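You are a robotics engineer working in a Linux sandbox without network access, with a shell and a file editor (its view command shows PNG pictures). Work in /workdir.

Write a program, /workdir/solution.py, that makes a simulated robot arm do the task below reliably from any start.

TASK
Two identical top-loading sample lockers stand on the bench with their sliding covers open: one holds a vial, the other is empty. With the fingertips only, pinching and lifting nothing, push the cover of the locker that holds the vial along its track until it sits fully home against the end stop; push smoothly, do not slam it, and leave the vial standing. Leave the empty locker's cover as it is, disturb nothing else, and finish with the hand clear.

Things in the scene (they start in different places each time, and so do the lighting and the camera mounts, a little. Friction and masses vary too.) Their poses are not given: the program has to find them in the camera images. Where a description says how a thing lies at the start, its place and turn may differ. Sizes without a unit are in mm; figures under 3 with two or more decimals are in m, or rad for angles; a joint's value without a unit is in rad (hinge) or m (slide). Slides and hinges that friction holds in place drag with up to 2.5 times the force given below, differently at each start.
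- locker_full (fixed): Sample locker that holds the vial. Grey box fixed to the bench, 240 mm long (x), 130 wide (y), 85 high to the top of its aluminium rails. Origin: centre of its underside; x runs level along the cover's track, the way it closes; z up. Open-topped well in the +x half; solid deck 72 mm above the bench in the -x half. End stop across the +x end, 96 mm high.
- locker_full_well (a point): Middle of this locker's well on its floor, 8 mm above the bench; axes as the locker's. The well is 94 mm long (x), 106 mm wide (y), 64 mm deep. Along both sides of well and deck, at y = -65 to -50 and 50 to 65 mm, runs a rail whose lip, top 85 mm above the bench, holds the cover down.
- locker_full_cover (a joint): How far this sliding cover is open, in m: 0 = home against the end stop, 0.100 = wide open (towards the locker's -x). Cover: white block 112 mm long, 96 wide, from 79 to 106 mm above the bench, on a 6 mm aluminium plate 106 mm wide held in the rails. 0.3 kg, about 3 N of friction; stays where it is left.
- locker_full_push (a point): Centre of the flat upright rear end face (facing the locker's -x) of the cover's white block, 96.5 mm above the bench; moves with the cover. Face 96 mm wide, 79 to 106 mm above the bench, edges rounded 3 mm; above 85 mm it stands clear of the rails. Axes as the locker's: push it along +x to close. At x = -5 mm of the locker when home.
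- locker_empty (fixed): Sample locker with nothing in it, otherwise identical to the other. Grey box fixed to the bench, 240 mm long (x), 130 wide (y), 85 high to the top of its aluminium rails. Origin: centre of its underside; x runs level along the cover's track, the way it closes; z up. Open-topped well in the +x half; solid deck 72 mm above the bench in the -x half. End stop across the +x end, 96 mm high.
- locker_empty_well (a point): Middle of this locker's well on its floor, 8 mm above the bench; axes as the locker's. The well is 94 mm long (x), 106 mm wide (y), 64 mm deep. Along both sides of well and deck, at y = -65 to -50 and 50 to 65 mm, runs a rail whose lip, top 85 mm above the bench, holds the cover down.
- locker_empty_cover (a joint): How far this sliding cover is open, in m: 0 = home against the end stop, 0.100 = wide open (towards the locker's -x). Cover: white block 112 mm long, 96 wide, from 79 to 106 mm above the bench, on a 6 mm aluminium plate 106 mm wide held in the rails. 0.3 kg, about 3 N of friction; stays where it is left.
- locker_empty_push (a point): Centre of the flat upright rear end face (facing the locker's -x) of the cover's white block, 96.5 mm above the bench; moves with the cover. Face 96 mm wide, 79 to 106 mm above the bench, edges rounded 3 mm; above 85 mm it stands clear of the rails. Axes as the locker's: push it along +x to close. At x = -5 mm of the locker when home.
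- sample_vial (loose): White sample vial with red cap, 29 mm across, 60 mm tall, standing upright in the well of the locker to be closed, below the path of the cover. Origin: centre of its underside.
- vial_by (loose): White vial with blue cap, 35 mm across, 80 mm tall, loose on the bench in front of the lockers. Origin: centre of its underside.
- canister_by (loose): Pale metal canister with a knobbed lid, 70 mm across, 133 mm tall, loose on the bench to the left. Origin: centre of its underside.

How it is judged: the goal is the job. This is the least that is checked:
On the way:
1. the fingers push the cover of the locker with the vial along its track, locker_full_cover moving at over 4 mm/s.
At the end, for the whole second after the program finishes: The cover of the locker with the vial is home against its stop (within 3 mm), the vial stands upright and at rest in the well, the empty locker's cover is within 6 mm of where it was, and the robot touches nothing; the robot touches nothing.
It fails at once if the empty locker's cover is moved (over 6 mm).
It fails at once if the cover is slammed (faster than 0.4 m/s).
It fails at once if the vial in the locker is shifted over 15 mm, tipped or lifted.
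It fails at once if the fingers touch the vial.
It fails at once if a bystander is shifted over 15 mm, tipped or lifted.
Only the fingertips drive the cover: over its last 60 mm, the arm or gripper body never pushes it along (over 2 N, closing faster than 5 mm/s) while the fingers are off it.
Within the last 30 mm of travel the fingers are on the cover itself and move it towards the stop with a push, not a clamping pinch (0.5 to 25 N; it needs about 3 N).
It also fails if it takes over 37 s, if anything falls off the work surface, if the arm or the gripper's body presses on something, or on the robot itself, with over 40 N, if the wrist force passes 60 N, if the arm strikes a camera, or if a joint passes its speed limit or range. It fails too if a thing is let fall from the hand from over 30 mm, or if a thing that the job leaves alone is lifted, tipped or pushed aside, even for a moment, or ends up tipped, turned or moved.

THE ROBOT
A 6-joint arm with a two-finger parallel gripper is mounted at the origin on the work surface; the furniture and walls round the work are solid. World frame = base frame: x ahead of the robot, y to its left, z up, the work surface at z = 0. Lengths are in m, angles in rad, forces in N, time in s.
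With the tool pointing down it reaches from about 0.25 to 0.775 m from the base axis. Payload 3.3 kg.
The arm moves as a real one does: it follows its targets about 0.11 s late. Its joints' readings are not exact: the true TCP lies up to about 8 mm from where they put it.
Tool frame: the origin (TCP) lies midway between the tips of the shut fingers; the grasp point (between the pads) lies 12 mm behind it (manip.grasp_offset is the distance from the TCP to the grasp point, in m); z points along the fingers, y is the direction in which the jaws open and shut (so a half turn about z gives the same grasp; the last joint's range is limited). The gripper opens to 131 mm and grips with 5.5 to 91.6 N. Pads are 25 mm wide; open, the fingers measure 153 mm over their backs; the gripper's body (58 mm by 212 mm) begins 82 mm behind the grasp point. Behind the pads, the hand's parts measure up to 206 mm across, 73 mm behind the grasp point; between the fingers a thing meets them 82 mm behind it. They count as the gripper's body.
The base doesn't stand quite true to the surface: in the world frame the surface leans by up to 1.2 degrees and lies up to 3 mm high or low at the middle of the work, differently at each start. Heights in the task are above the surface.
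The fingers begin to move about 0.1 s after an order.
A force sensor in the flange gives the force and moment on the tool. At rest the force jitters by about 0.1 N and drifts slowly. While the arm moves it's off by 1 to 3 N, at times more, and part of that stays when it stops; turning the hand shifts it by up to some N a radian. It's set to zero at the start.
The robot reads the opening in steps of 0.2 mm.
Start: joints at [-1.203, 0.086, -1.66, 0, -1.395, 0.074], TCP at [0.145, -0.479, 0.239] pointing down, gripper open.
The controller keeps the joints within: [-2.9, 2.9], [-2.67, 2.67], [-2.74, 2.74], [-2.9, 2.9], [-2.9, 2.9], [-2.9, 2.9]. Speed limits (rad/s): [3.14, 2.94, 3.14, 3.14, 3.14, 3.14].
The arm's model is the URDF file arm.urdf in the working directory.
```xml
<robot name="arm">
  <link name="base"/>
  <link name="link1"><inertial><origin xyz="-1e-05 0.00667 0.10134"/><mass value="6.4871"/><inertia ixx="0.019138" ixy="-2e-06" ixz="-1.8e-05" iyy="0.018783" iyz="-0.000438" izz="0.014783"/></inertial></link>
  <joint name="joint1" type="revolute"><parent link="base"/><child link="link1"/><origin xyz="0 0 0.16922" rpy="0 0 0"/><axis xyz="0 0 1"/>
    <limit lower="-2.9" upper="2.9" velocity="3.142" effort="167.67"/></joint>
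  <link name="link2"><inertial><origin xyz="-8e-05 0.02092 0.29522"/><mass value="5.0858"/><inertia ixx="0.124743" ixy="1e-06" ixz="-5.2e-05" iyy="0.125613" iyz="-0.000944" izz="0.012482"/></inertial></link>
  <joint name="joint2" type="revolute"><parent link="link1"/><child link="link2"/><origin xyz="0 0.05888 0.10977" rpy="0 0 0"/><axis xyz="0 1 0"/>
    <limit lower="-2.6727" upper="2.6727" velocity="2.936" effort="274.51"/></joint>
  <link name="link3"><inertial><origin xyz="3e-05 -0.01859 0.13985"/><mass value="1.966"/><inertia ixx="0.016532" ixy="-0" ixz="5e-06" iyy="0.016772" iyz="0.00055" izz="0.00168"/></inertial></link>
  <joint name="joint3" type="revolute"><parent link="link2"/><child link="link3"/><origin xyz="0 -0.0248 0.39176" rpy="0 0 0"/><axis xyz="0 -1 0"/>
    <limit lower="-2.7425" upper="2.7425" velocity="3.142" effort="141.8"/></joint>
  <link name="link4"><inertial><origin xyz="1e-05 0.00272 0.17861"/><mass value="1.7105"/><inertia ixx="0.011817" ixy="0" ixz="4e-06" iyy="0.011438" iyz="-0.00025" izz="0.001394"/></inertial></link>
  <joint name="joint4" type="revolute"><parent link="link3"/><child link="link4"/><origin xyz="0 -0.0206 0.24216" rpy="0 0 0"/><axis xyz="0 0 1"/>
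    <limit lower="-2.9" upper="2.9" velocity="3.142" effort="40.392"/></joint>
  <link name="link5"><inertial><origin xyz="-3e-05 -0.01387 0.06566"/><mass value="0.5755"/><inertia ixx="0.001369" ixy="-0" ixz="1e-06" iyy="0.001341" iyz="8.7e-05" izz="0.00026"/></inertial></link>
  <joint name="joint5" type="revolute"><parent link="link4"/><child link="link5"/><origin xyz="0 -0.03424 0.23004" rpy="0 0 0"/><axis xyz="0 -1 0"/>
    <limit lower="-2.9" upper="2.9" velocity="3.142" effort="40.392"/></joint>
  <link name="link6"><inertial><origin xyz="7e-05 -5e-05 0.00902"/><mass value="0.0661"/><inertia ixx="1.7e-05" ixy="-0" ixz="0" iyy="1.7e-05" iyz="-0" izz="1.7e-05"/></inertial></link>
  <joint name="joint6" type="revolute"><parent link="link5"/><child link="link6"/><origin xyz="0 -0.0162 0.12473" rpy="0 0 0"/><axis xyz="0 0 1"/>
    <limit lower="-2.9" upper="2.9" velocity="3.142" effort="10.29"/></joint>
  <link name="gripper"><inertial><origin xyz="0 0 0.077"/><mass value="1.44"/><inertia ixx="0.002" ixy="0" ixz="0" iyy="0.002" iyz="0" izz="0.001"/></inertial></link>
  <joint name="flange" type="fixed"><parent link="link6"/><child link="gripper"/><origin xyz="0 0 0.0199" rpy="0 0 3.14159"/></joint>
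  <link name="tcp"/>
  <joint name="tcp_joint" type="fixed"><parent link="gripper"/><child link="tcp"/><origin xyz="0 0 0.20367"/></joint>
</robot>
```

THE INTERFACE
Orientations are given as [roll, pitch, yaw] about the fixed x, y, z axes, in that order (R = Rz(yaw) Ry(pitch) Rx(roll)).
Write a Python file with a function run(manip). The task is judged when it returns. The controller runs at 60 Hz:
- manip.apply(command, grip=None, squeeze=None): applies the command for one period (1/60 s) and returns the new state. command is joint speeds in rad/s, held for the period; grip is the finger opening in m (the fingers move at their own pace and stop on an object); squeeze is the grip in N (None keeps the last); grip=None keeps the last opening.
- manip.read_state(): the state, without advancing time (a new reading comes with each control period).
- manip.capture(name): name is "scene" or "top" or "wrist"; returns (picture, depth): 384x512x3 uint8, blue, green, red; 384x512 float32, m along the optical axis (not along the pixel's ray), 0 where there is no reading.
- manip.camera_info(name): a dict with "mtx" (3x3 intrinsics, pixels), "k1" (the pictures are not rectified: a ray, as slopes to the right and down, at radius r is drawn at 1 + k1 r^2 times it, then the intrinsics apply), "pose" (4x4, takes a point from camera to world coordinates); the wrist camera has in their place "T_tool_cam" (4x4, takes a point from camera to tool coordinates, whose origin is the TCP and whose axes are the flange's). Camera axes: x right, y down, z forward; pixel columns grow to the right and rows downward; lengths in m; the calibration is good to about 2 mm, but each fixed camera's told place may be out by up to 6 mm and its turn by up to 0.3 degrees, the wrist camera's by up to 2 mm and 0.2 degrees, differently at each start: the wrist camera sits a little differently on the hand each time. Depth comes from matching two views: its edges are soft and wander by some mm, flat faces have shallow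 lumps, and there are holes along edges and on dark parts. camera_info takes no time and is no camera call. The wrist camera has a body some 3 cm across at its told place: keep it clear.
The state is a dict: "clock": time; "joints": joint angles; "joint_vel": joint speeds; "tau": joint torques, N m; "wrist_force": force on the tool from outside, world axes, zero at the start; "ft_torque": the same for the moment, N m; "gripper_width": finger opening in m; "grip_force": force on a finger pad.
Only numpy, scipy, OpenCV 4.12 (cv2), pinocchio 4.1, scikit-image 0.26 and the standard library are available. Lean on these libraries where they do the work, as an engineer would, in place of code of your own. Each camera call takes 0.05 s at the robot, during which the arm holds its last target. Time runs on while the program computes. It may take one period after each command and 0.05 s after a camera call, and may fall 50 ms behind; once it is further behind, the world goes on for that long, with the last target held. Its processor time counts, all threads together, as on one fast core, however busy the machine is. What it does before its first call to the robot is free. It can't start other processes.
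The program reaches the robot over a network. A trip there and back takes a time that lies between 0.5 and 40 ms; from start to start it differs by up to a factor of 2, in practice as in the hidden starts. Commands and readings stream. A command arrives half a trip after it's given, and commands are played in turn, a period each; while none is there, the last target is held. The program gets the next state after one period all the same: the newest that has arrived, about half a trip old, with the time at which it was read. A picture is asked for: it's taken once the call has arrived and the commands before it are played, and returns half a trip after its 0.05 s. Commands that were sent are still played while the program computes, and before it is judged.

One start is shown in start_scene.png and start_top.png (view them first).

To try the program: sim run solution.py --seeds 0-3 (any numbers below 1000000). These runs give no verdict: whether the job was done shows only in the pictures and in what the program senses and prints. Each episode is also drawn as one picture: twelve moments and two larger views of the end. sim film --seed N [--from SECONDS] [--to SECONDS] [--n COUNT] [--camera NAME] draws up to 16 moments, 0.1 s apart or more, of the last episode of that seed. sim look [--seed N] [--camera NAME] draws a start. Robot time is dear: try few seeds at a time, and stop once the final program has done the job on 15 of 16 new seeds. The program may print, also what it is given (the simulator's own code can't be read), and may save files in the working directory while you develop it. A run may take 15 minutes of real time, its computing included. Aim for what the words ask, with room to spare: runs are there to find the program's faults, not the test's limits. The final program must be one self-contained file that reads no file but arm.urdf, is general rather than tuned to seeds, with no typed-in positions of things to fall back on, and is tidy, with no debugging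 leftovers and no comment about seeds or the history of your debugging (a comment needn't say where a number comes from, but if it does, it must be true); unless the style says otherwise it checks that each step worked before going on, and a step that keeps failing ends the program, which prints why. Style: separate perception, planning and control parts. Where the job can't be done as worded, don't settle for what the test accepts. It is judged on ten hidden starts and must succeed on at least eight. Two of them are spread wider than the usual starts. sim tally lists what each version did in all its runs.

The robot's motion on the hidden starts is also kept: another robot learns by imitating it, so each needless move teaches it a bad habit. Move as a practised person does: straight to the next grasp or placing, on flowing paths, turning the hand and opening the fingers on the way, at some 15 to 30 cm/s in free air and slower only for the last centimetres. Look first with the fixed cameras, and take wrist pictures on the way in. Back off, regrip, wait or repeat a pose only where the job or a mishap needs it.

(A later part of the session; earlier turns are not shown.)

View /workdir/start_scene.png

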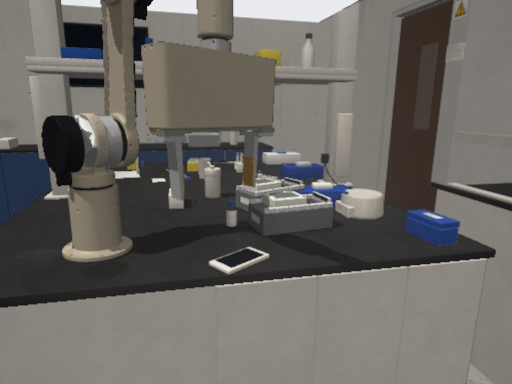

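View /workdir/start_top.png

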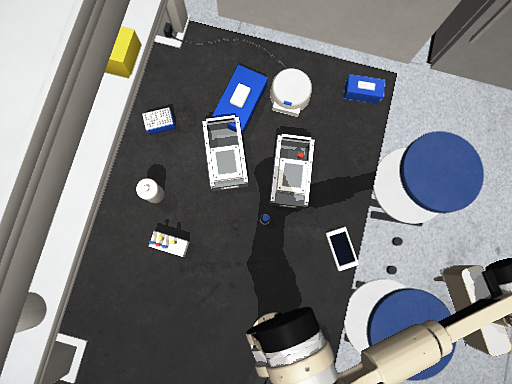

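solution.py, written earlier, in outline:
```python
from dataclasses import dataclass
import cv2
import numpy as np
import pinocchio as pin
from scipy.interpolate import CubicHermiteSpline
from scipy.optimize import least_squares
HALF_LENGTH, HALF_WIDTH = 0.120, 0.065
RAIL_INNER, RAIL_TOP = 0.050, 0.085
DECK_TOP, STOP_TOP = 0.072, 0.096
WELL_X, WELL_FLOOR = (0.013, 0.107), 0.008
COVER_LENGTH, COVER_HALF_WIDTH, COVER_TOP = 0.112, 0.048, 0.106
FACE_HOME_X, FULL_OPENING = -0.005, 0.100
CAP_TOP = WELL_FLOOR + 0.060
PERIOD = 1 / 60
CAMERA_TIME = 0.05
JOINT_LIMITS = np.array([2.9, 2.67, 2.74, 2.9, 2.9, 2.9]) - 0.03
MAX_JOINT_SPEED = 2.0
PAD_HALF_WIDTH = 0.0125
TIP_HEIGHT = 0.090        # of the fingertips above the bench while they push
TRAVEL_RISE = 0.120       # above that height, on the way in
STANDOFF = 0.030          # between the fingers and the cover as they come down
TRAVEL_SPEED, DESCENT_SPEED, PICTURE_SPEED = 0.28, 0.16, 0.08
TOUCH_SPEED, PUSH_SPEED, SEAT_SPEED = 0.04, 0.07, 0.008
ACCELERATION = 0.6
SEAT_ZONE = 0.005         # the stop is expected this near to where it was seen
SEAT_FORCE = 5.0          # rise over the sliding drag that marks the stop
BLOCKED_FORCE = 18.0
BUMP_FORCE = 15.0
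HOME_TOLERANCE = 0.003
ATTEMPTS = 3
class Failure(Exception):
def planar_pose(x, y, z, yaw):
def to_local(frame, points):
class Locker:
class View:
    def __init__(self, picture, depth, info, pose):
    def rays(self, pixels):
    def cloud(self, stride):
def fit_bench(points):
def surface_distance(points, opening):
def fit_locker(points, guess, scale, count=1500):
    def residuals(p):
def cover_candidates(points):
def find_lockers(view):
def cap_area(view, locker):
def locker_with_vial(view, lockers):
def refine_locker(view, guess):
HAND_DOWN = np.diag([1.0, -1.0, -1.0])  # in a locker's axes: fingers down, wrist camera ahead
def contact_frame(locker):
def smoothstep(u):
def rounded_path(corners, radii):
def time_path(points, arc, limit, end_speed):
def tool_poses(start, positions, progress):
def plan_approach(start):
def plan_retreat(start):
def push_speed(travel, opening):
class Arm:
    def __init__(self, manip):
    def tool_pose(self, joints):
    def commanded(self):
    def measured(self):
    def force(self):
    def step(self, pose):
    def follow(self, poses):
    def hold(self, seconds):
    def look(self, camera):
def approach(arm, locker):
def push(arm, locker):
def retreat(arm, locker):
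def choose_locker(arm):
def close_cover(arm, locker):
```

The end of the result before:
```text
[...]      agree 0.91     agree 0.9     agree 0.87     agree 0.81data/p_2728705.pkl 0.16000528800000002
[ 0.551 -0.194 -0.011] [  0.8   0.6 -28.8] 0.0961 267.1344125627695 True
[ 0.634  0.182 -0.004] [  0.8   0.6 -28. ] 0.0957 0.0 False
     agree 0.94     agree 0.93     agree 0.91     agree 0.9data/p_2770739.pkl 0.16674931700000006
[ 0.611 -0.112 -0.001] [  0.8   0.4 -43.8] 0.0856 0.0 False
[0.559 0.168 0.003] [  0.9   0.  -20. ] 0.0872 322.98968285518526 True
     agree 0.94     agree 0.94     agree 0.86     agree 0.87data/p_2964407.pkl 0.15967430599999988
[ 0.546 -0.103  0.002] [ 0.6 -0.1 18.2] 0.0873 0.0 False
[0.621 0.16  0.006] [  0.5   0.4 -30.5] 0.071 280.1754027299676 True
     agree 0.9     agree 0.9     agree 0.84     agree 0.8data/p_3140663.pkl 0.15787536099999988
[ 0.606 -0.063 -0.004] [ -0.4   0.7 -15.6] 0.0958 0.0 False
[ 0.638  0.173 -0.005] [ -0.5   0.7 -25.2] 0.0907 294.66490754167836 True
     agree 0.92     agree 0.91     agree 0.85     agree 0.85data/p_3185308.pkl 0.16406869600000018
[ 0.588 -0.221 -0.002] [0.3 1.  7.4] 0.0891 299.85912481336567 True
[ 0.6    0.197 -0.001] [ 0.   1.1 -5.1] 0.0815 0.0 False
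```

```bash
cd /workdir; cat solution.py wrap.txt > dev.py; sim run dev.py --seeds 0-1; ls pics
cat > an.py <<'E'
import sys,pickle,cv2,numpy as np
from solution import *
m=pin.buildModelFromUrdf('arm.urdf');dd=m.createData()
def fk(q): pin.framesForwardKinematics(m,dd,q);return dd.oMf[m.getFrameId('tcp')].copy()
def load(i):
    d=pickle.load(open(f'data/r_{i}.pkl','rb'))
    q=d['pics'][0][3]['joints']+np.cumsum([c for c,_ in d['log']],0)/60
    f=d['fits'][0];L=Locker(pin.SE3(f[3]),f[4]);C=contact_frame(L)
    t=np.array([s['clock'] for _,s in d['log']])
    pc=np.array([C.actInv(fk(x)).translation for x in q]);pm=np.array([C.actInv(fk(s['joints'])).translation for _,s in d['log']])
    F=np.array([s['wrist_force'] for _,s in d['log']])@C.rotation
    return d,L,t,pc,pm,F
if __name__=='__main__':
    d,L,t,pc,pm,F=load(sys.argv[1]);np.set_printoptions(precision=1,suppress=True,linewidth=200)
    for p in d['pics']: print(p[0],p[3]['clock'],p[4]['clock'],p[5])
    k=np.argmax(pc[:,0])
    for i in range(1,len(t)):
        if i%6==0 or -14<i-k<14 or abs(i-d['pics'][1][5])<6: print(i,round(t[i],3),pc[i]*1e3,pm[i]*1e3,F[i],round(np.linalg.norm(pm[i]-pm[i-1])/max(t[i]-t[i-1],1e-3),3))
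E
```

```text
seed 0: ran (9.28 s)
  peaks (forces smoothed over 0.04 s; joint_speed as a share of its limit): {'wrist_N': 9.25, 'joint_speed': 0.25}
  printed:
    True 0.06442971350063663 0.02425551374425894
    id 2964407
seed 1: ran (7.38 s)
  peaks (forces smoothed over 0.04 s; joint_speed as a share of its limit): {'wrist_N': 11.07, 'joint_speed': 0.3}
  printed:
    True 0.09267600957615753 0.002718126691434154
    id 3185308
seed 0 drawn, picture: /workdir/pics/film_8_0.png
seed 1 drawn, picture: /workdir/pics/film_8_1.png
2 run
film_8_0.png
film_8_1.png
```

```bash
cd /workdir; python3 an.py 2964407; python3 an.py 3185308 | tail -75; cat > vw.py <<'E'
import sys,pickle,cv2,numpy as np
from solution import *
rows=[]
for i in sys.argv[1:]:
    d=pickle.load(open(f'data/r_{i}.pkl','rb'))
    for p,f in zip([p for p in d['pics'] if p[0]=='wrist'],d['fits']):
        im,dp=p[1];v=View(im,dp,p[2],pin.SE3(f[0]));L=pin.SE3(f[3] if f[3] is not None else f[1]);op=f[4] or 0
        P=to_local(L,v.cloud(1));r,c=np.nonzero(dp)
        def ortho(col):
            o=np.zeros((384,600,3),'u1');m=(abs(P[:,0])<.149)&(abs(P[:,1])<.095)&(P[:,2]<.13)
            k=np.nonzero(m)[0];k=k[np.argsort(P[k,2])]
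            for a in(0,1):
              for b in (0,1): o[((.095-P[k,1])*2000).astype(int)+a,((P[k,0]+.149)*2000).astype(int)+b]=col[k]
            px=lambda x,y:(int((x+.149)*2000),int((.095-y)*2000))
            cv2.rectangle(o,px(-.12,.065),px(.12,-.065),(255,0,255));cv2.rectangle(o,px(-.005-op,.048),px(.107-op,-.048),(255,0,255));return o
        h=cv2.applyColorMap(np.clip((P[:,2]-.05)/.065*255,0,255).astype('u1')[:,None],cv2.COLORMAP_TURBO)[:,0]
        rows.append(np.hstack([im,ortho(im[r,c]),ortho(h)]))
cv2.imwrite('v.png',np.vstack(rows))
E
python3 vw.py 2964407 3185308
```

View /workdir/v.png

View /workdir/pics/film_8_0.png

```text
97 1.683 [-54.5 -16.  107.5] [-68.1 -21.  117.5] [2.5 5.7 0.3] 0.195
98 1.7 [-53.2 -15.2 106.2] [-65.7 -19.6 116.1] [2.2 5.4 0. ] 0.185
99 1.717 [-52.  -14.5 104.9] [-63.5 -18.3 114.7] [2.3 5.7 0.1] 0.175
100 1.733 [-50.9 -13.9 103.8] [-61.5 -17.1 113.3] [2.7 6.3 0. ] 0.167
101 1.75 [-50.  -13.3 102.7] [-59.6 -16.1 111.8] [ 2.4  6.  -0.2] 0.156
102 1.817 [-49.2 -12.8 101.7] [-53.8 -13.  106.3] [ 3.1  6.2 -0.5] 0.128
103 1.833 [-48.3 -12.3 100.6] [-52.9 -12.5 105.2] [ 2.8  5.9 -0.3] 0.088
104 1.85 [-47.3 -11.7  99.3] [-52.3 -12.2 104.3] [2.7 5.9 0.2] 0.072
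105 1.867 [-46.3 -11.1  97.9] [-51.7 -12.  103.5] [1.8 5.9 0.5] 0.061
106 1.883 [-45.2 -10.4  96.3] [-51.1 -11.8 102.7] [1.5 5.7 0.4] 0.057
107 1.9 [-44.1  -9.7  94.5] [-50.4 -11.7 102.1] [1.9 5.1 0.4] 0.058
108 1.917 [-42.9  -8.9  92.5] [-49.6 -11.6 101.4] [1.1 5.1 0.6] 0.064
114 2.017 [-36.2  -4.5  78. ] [-41.6 -10.3  95.3] [1.6 5.2 1.2] 0.128
120 2.117 [-32.   -1.5  62.2] [-34.2  -6.8  81.9] [2.3 5.4 0.6] 0.18
126 2.217 [-30.2  -0.1  46.1] [-30.8  -2.9  64.3] [ 2.7  5.4 -0.4] 0.177
132 2.317 [-30.    0.   30.1] [-29.   -1.2  47.8] [2.8 5.9 0.5] 0.162
138 2.417 [-28.6   0.   14.2] [-28.6  -0.9  31.8] [1.9 4.9 0.8] 0.158
144 2.517 [-21.4   0.    3.6] [-27.2  -0.8  16.5] [1.1 5.4 0.3] 0.146
150 2.617 [-10.4   0.    0.1] [-22.6   0.6   3.9] [ 1.6  5.6 -0.4] 0.126
156 2.717 [-4.3  0.  -0. ] [-13.5   1.1  -1.6] [ 2.2  5.3 -0.9] 0.109
162 2.817 [-0.3  0.  -0. ] [-4.4 -0.1 -0.9] [2.1 5.1 0.3] 0.075
168 2.917 [ 3.7  0.  -0. ] [ 0.7 -0.7  0.1] [-1.9  6.9 -2.1] 0.038
174 3.017 [ 7.9  0.  -0. ] [ 3.9 -0.5  0.1] [-1.6  5.6 -3.4] 0.033
180 3.117 [13.3  0.  -0. ] [ 7.8 -0.4  0.1] [-1.6  6.3 -3.8] 0.044
186 3.217 [20.  0. -0.] [13.2 -0.4  0.2] [-1.8  7.3 -3.2] 0.061
192 3.317 [27.  0. -0.] [20.  -0.4  0.4] [-2.3  8.1 -2.4] 0.072
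198 3.417 [34.  0. -0.] [27.3 -0.4  0.6] [-1.3  8.6 -0.9] 0.072
204 3.517 [41.  0. -0.] [34.5 -0.4  0.6] [-2.4  8.6 -0.8] 0.071
210 3.617 [48.  0. -0.] [41.5 -0.2  0.6] [-1.7  8.7 -0.8] 0.07
216 3.717 [55.  0. -0.] [48.5 -0.2  0.6] [-2.   8.4 -0.4] 0.07
222 3.817 [62.  0. -0.] [55.5 -0.2  0.6] [-1.4  8.5 -0.4] 0.069
228 3.917 [69.  0. -0.] [62.4 -0.3  0.6] [-2.3  8.9 -0.1] 0.069
234 4.017 [75.2  0.  -0. ] [69.4 -0.2  0.6] [-2.   8.7  0.4] 0.069
240 4.117 [80.3  0.  -0. ] [75.7 -0.3  0.5] [-1.4  8.1  1.3] 0.058
246 4.217 [84.  0. -0.] [80.7 -0.3  0.5] [-1.7  7.8  0.9] 0.044
252 4.317 [86.6  0.  -0. ] [84.4 -0.3  0.5] [-1.3  8.   1. ] 0.032
258 4.417 [87.9  0.  -0. ] [86.8 -0.3  0.5] [-1.3  7.8  1. ] 0.019
264 4.517 [88.7  0.  -0. ] [88.1 -0.3  0.5] [-1.2  7.8  0.6] 0.009
270 4.617 [89.5  0.  -0. ] [88.8 -0.2  0.5] [-1.5  7.6  0.1] 0.006
276 4.717 [90.3  0.  -0. ] [89.6 -0.2  0.5] [-1.5  7.7 -0.3] 0.008
277 4.733 [90.4  0.  -0. ] [89.7 -0.2  0.5] [-1.5  7.5 -0.1] 0.008
278 4.75 [90.5  0.  -0. ] [89.9 -0.2  0.5] [-1.3  7.9  0.1] 0.008
279 4.767 [90.7  0.  -0. ] [90.  -0.2  0.5] [-1.4  8.1 -0.1] 0.008
280 4.783 [90.8  0.  -0. ] [90.1 -0.2  0.5] [-1.4  7.8 -0.2] 0.009
281 4.8 [90.9  0.  -0. ] [90.3 -0.2  0.5] [-1.2  8.   0.2] 0.009
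282 4.817 [91.1  0.  -0. ] [90.4 -0.2  0.5] [-3.4  8.2  0.8] 0.005
283 4.833 [91.2  0.  -0. ] [90.4 -0.2  0.5] [-4.1  6.8  1.6] 0.001
284 4.85 [91.3  0.  -0. ] [90.4 -0.1  0.5] [-3.8  6.3  1.8] 0.001
285 4.867 [91.5  0.  -0. ] [90.4 -0.1  0.5] [-4.7  6.3  2.3] 0.001
286 4.883 [91.6  0.  -0. ] [90.4 -0.1  0.5] [-5.6  6.6  2.4] 0.0
287 4.9 [91.7  0.  -0. ] [90.4 -0.1  0.5] [-6.   6.7  3. ] 0.0
288 4.917 [91.9  0.  -0. ] [90.4 -0.1  0.5] [-6.2  6.7  2.9] 0.0
289 4.933 [92.  0. -0.] [90.4 -0.1  0.5] [-7.1  6.8  3.6] 0.0
290 4.95 [91.9  0.  -0. ] [90.4 -0.1  0.5] [-7.4  6.4  3.8] 0.0
291 4.967 [91.7  0.  -0. ] [90.4 -0.1  0.5] [-8.1  6.4  4. ] 0.0
292 4.983 [91.3  0.  -0. ] [90.4 -0.1  0.5] [-8.6  6.1  4.6] 0.0
293 5.0 [90.7  0.  -0. ] [90.4 -0.1  0.5] [-8.6  6.3  4.9] 0.0
294 5.017 [89.9  0.  -0. ] [90.4 -0.1  0.5] [-8.3  6.6  5. ] 0.0
295 5.033 [89.  0. -0.] [90.4 -0.1  0.5] [-8.2  6.5  4.8] 0.0
296 5.05 [88.  0.  0.] [90.4 -0.1  0.5] [-8.2  6.5  4.9] 0.0
297 5.067 [86.7  0.   0.1] [90.4 -0.1  0.5] [-8.2  6.2  5. ] 0.0
298 5.083 [85.3  0.   0.3] [90.4 -0.1  0.4] [-7.3  6.5  5.7] 0.001
299 5.1 [83.8  0.   0.7] [90.3 -0.1  0.4] [-2.7  4.8  5.2] 0.004
300 5.117 [82.3  0.   1.3] [90.2  0.   0.3] [2.9 4.9 0.6] 0.013
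301 5.133 [81.   0.   2.1] [89.9  0.2  0.3] [ 3.4  5.9 -0.2] 0.019
302 5.15 [79.9  0.   3.1] [89.5  0.3  0.2] [2.9 4.4 0.7] 0.027
306 5.217 [77.2  0.   8.9] [85.5  1.5  0.8] [ 2.1  6.2 -1.3] 0.083
312 5.317 [77.   0.  23.2] [80.3  1.6  8. ] [ 1.4  5.4 -1.1] 0.119
318 5.417 [77.   0.  39.1] [76.5  2.  21.3] [ 1.5  5.4 -1.7] 0.152
324 5.517 [77.  0. 55.] [76.9  1.1 38.2] [2.2 5.3 0.4] 0.176
330 5.617 [77.   0.  70.9] [77.7  0.5 55. ] [ 1.9  5.6 -0.2] 0.162
336 5.717 [77.   0.  86.1] [77.5  0.4 70.9] [ 1.6  5.5 -1. ] 0.157
342 5.817 [77.  0. 96.] [77.7  0.3 85.8] [ 1.8  5.6 -0.2] 0.138
348 5.917 [77.   0.  99.9] [78.1  0.1 96.4] [1.7 5.5 0.5] 0.079
354 6.017 [ 77.   0. 100.] [ 77.9  -0.1 100.4] [2.1 5.6 0.1] 0.015
Traceback (most recent call last):
  File "/workdir/an.py", line 14, in <module>
    d,L,t,pc,pm,F=load(sys.argv[1]);np.set_printoptions(precision=1,suppress=True,linewidth=200)
                  ~~~~^^^^^^^^^^^^^
  File "/workdir/an.py", line 8, in load
    f=d['fits'][0];L=Locker(pin.SE3(f[3]),f[4]);C=contact_frame(L)
                            ~~~~~~~^^^^^^
Boost.Python.ArgumentError: Python argument types in
    SE3.__init__(SE3, NoneType)
did not match C++ signature:
    __init__(boost::python::api::object, pinocchio::SE3Tpl<double, 0> clone)
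    __init__(boost::python::api::object, pinocchio::SE3Tpl<double, 0> clone)
    __init__(_object* self, pinocchio::SE3Tpl<double, 0> clone)
    __init__(_object* self, Eigen::Matrix<double, 4, 4, 0, 4, 4> array)
    __init__(_object* self, int int)
    __init__(_object* self, Eigen::Quaternion<double, 0> quat, Eigen::Matrix<double, 3, 1, 0, 3, 1> translation)
    __init__(_object* self, Eigen::Matrix<double, 3, 3, 0, 3, 3> rotation, Eigen::Matrix<double, 3, 1, 0, 3, 1> translation)
    __init__(_object* self)
```

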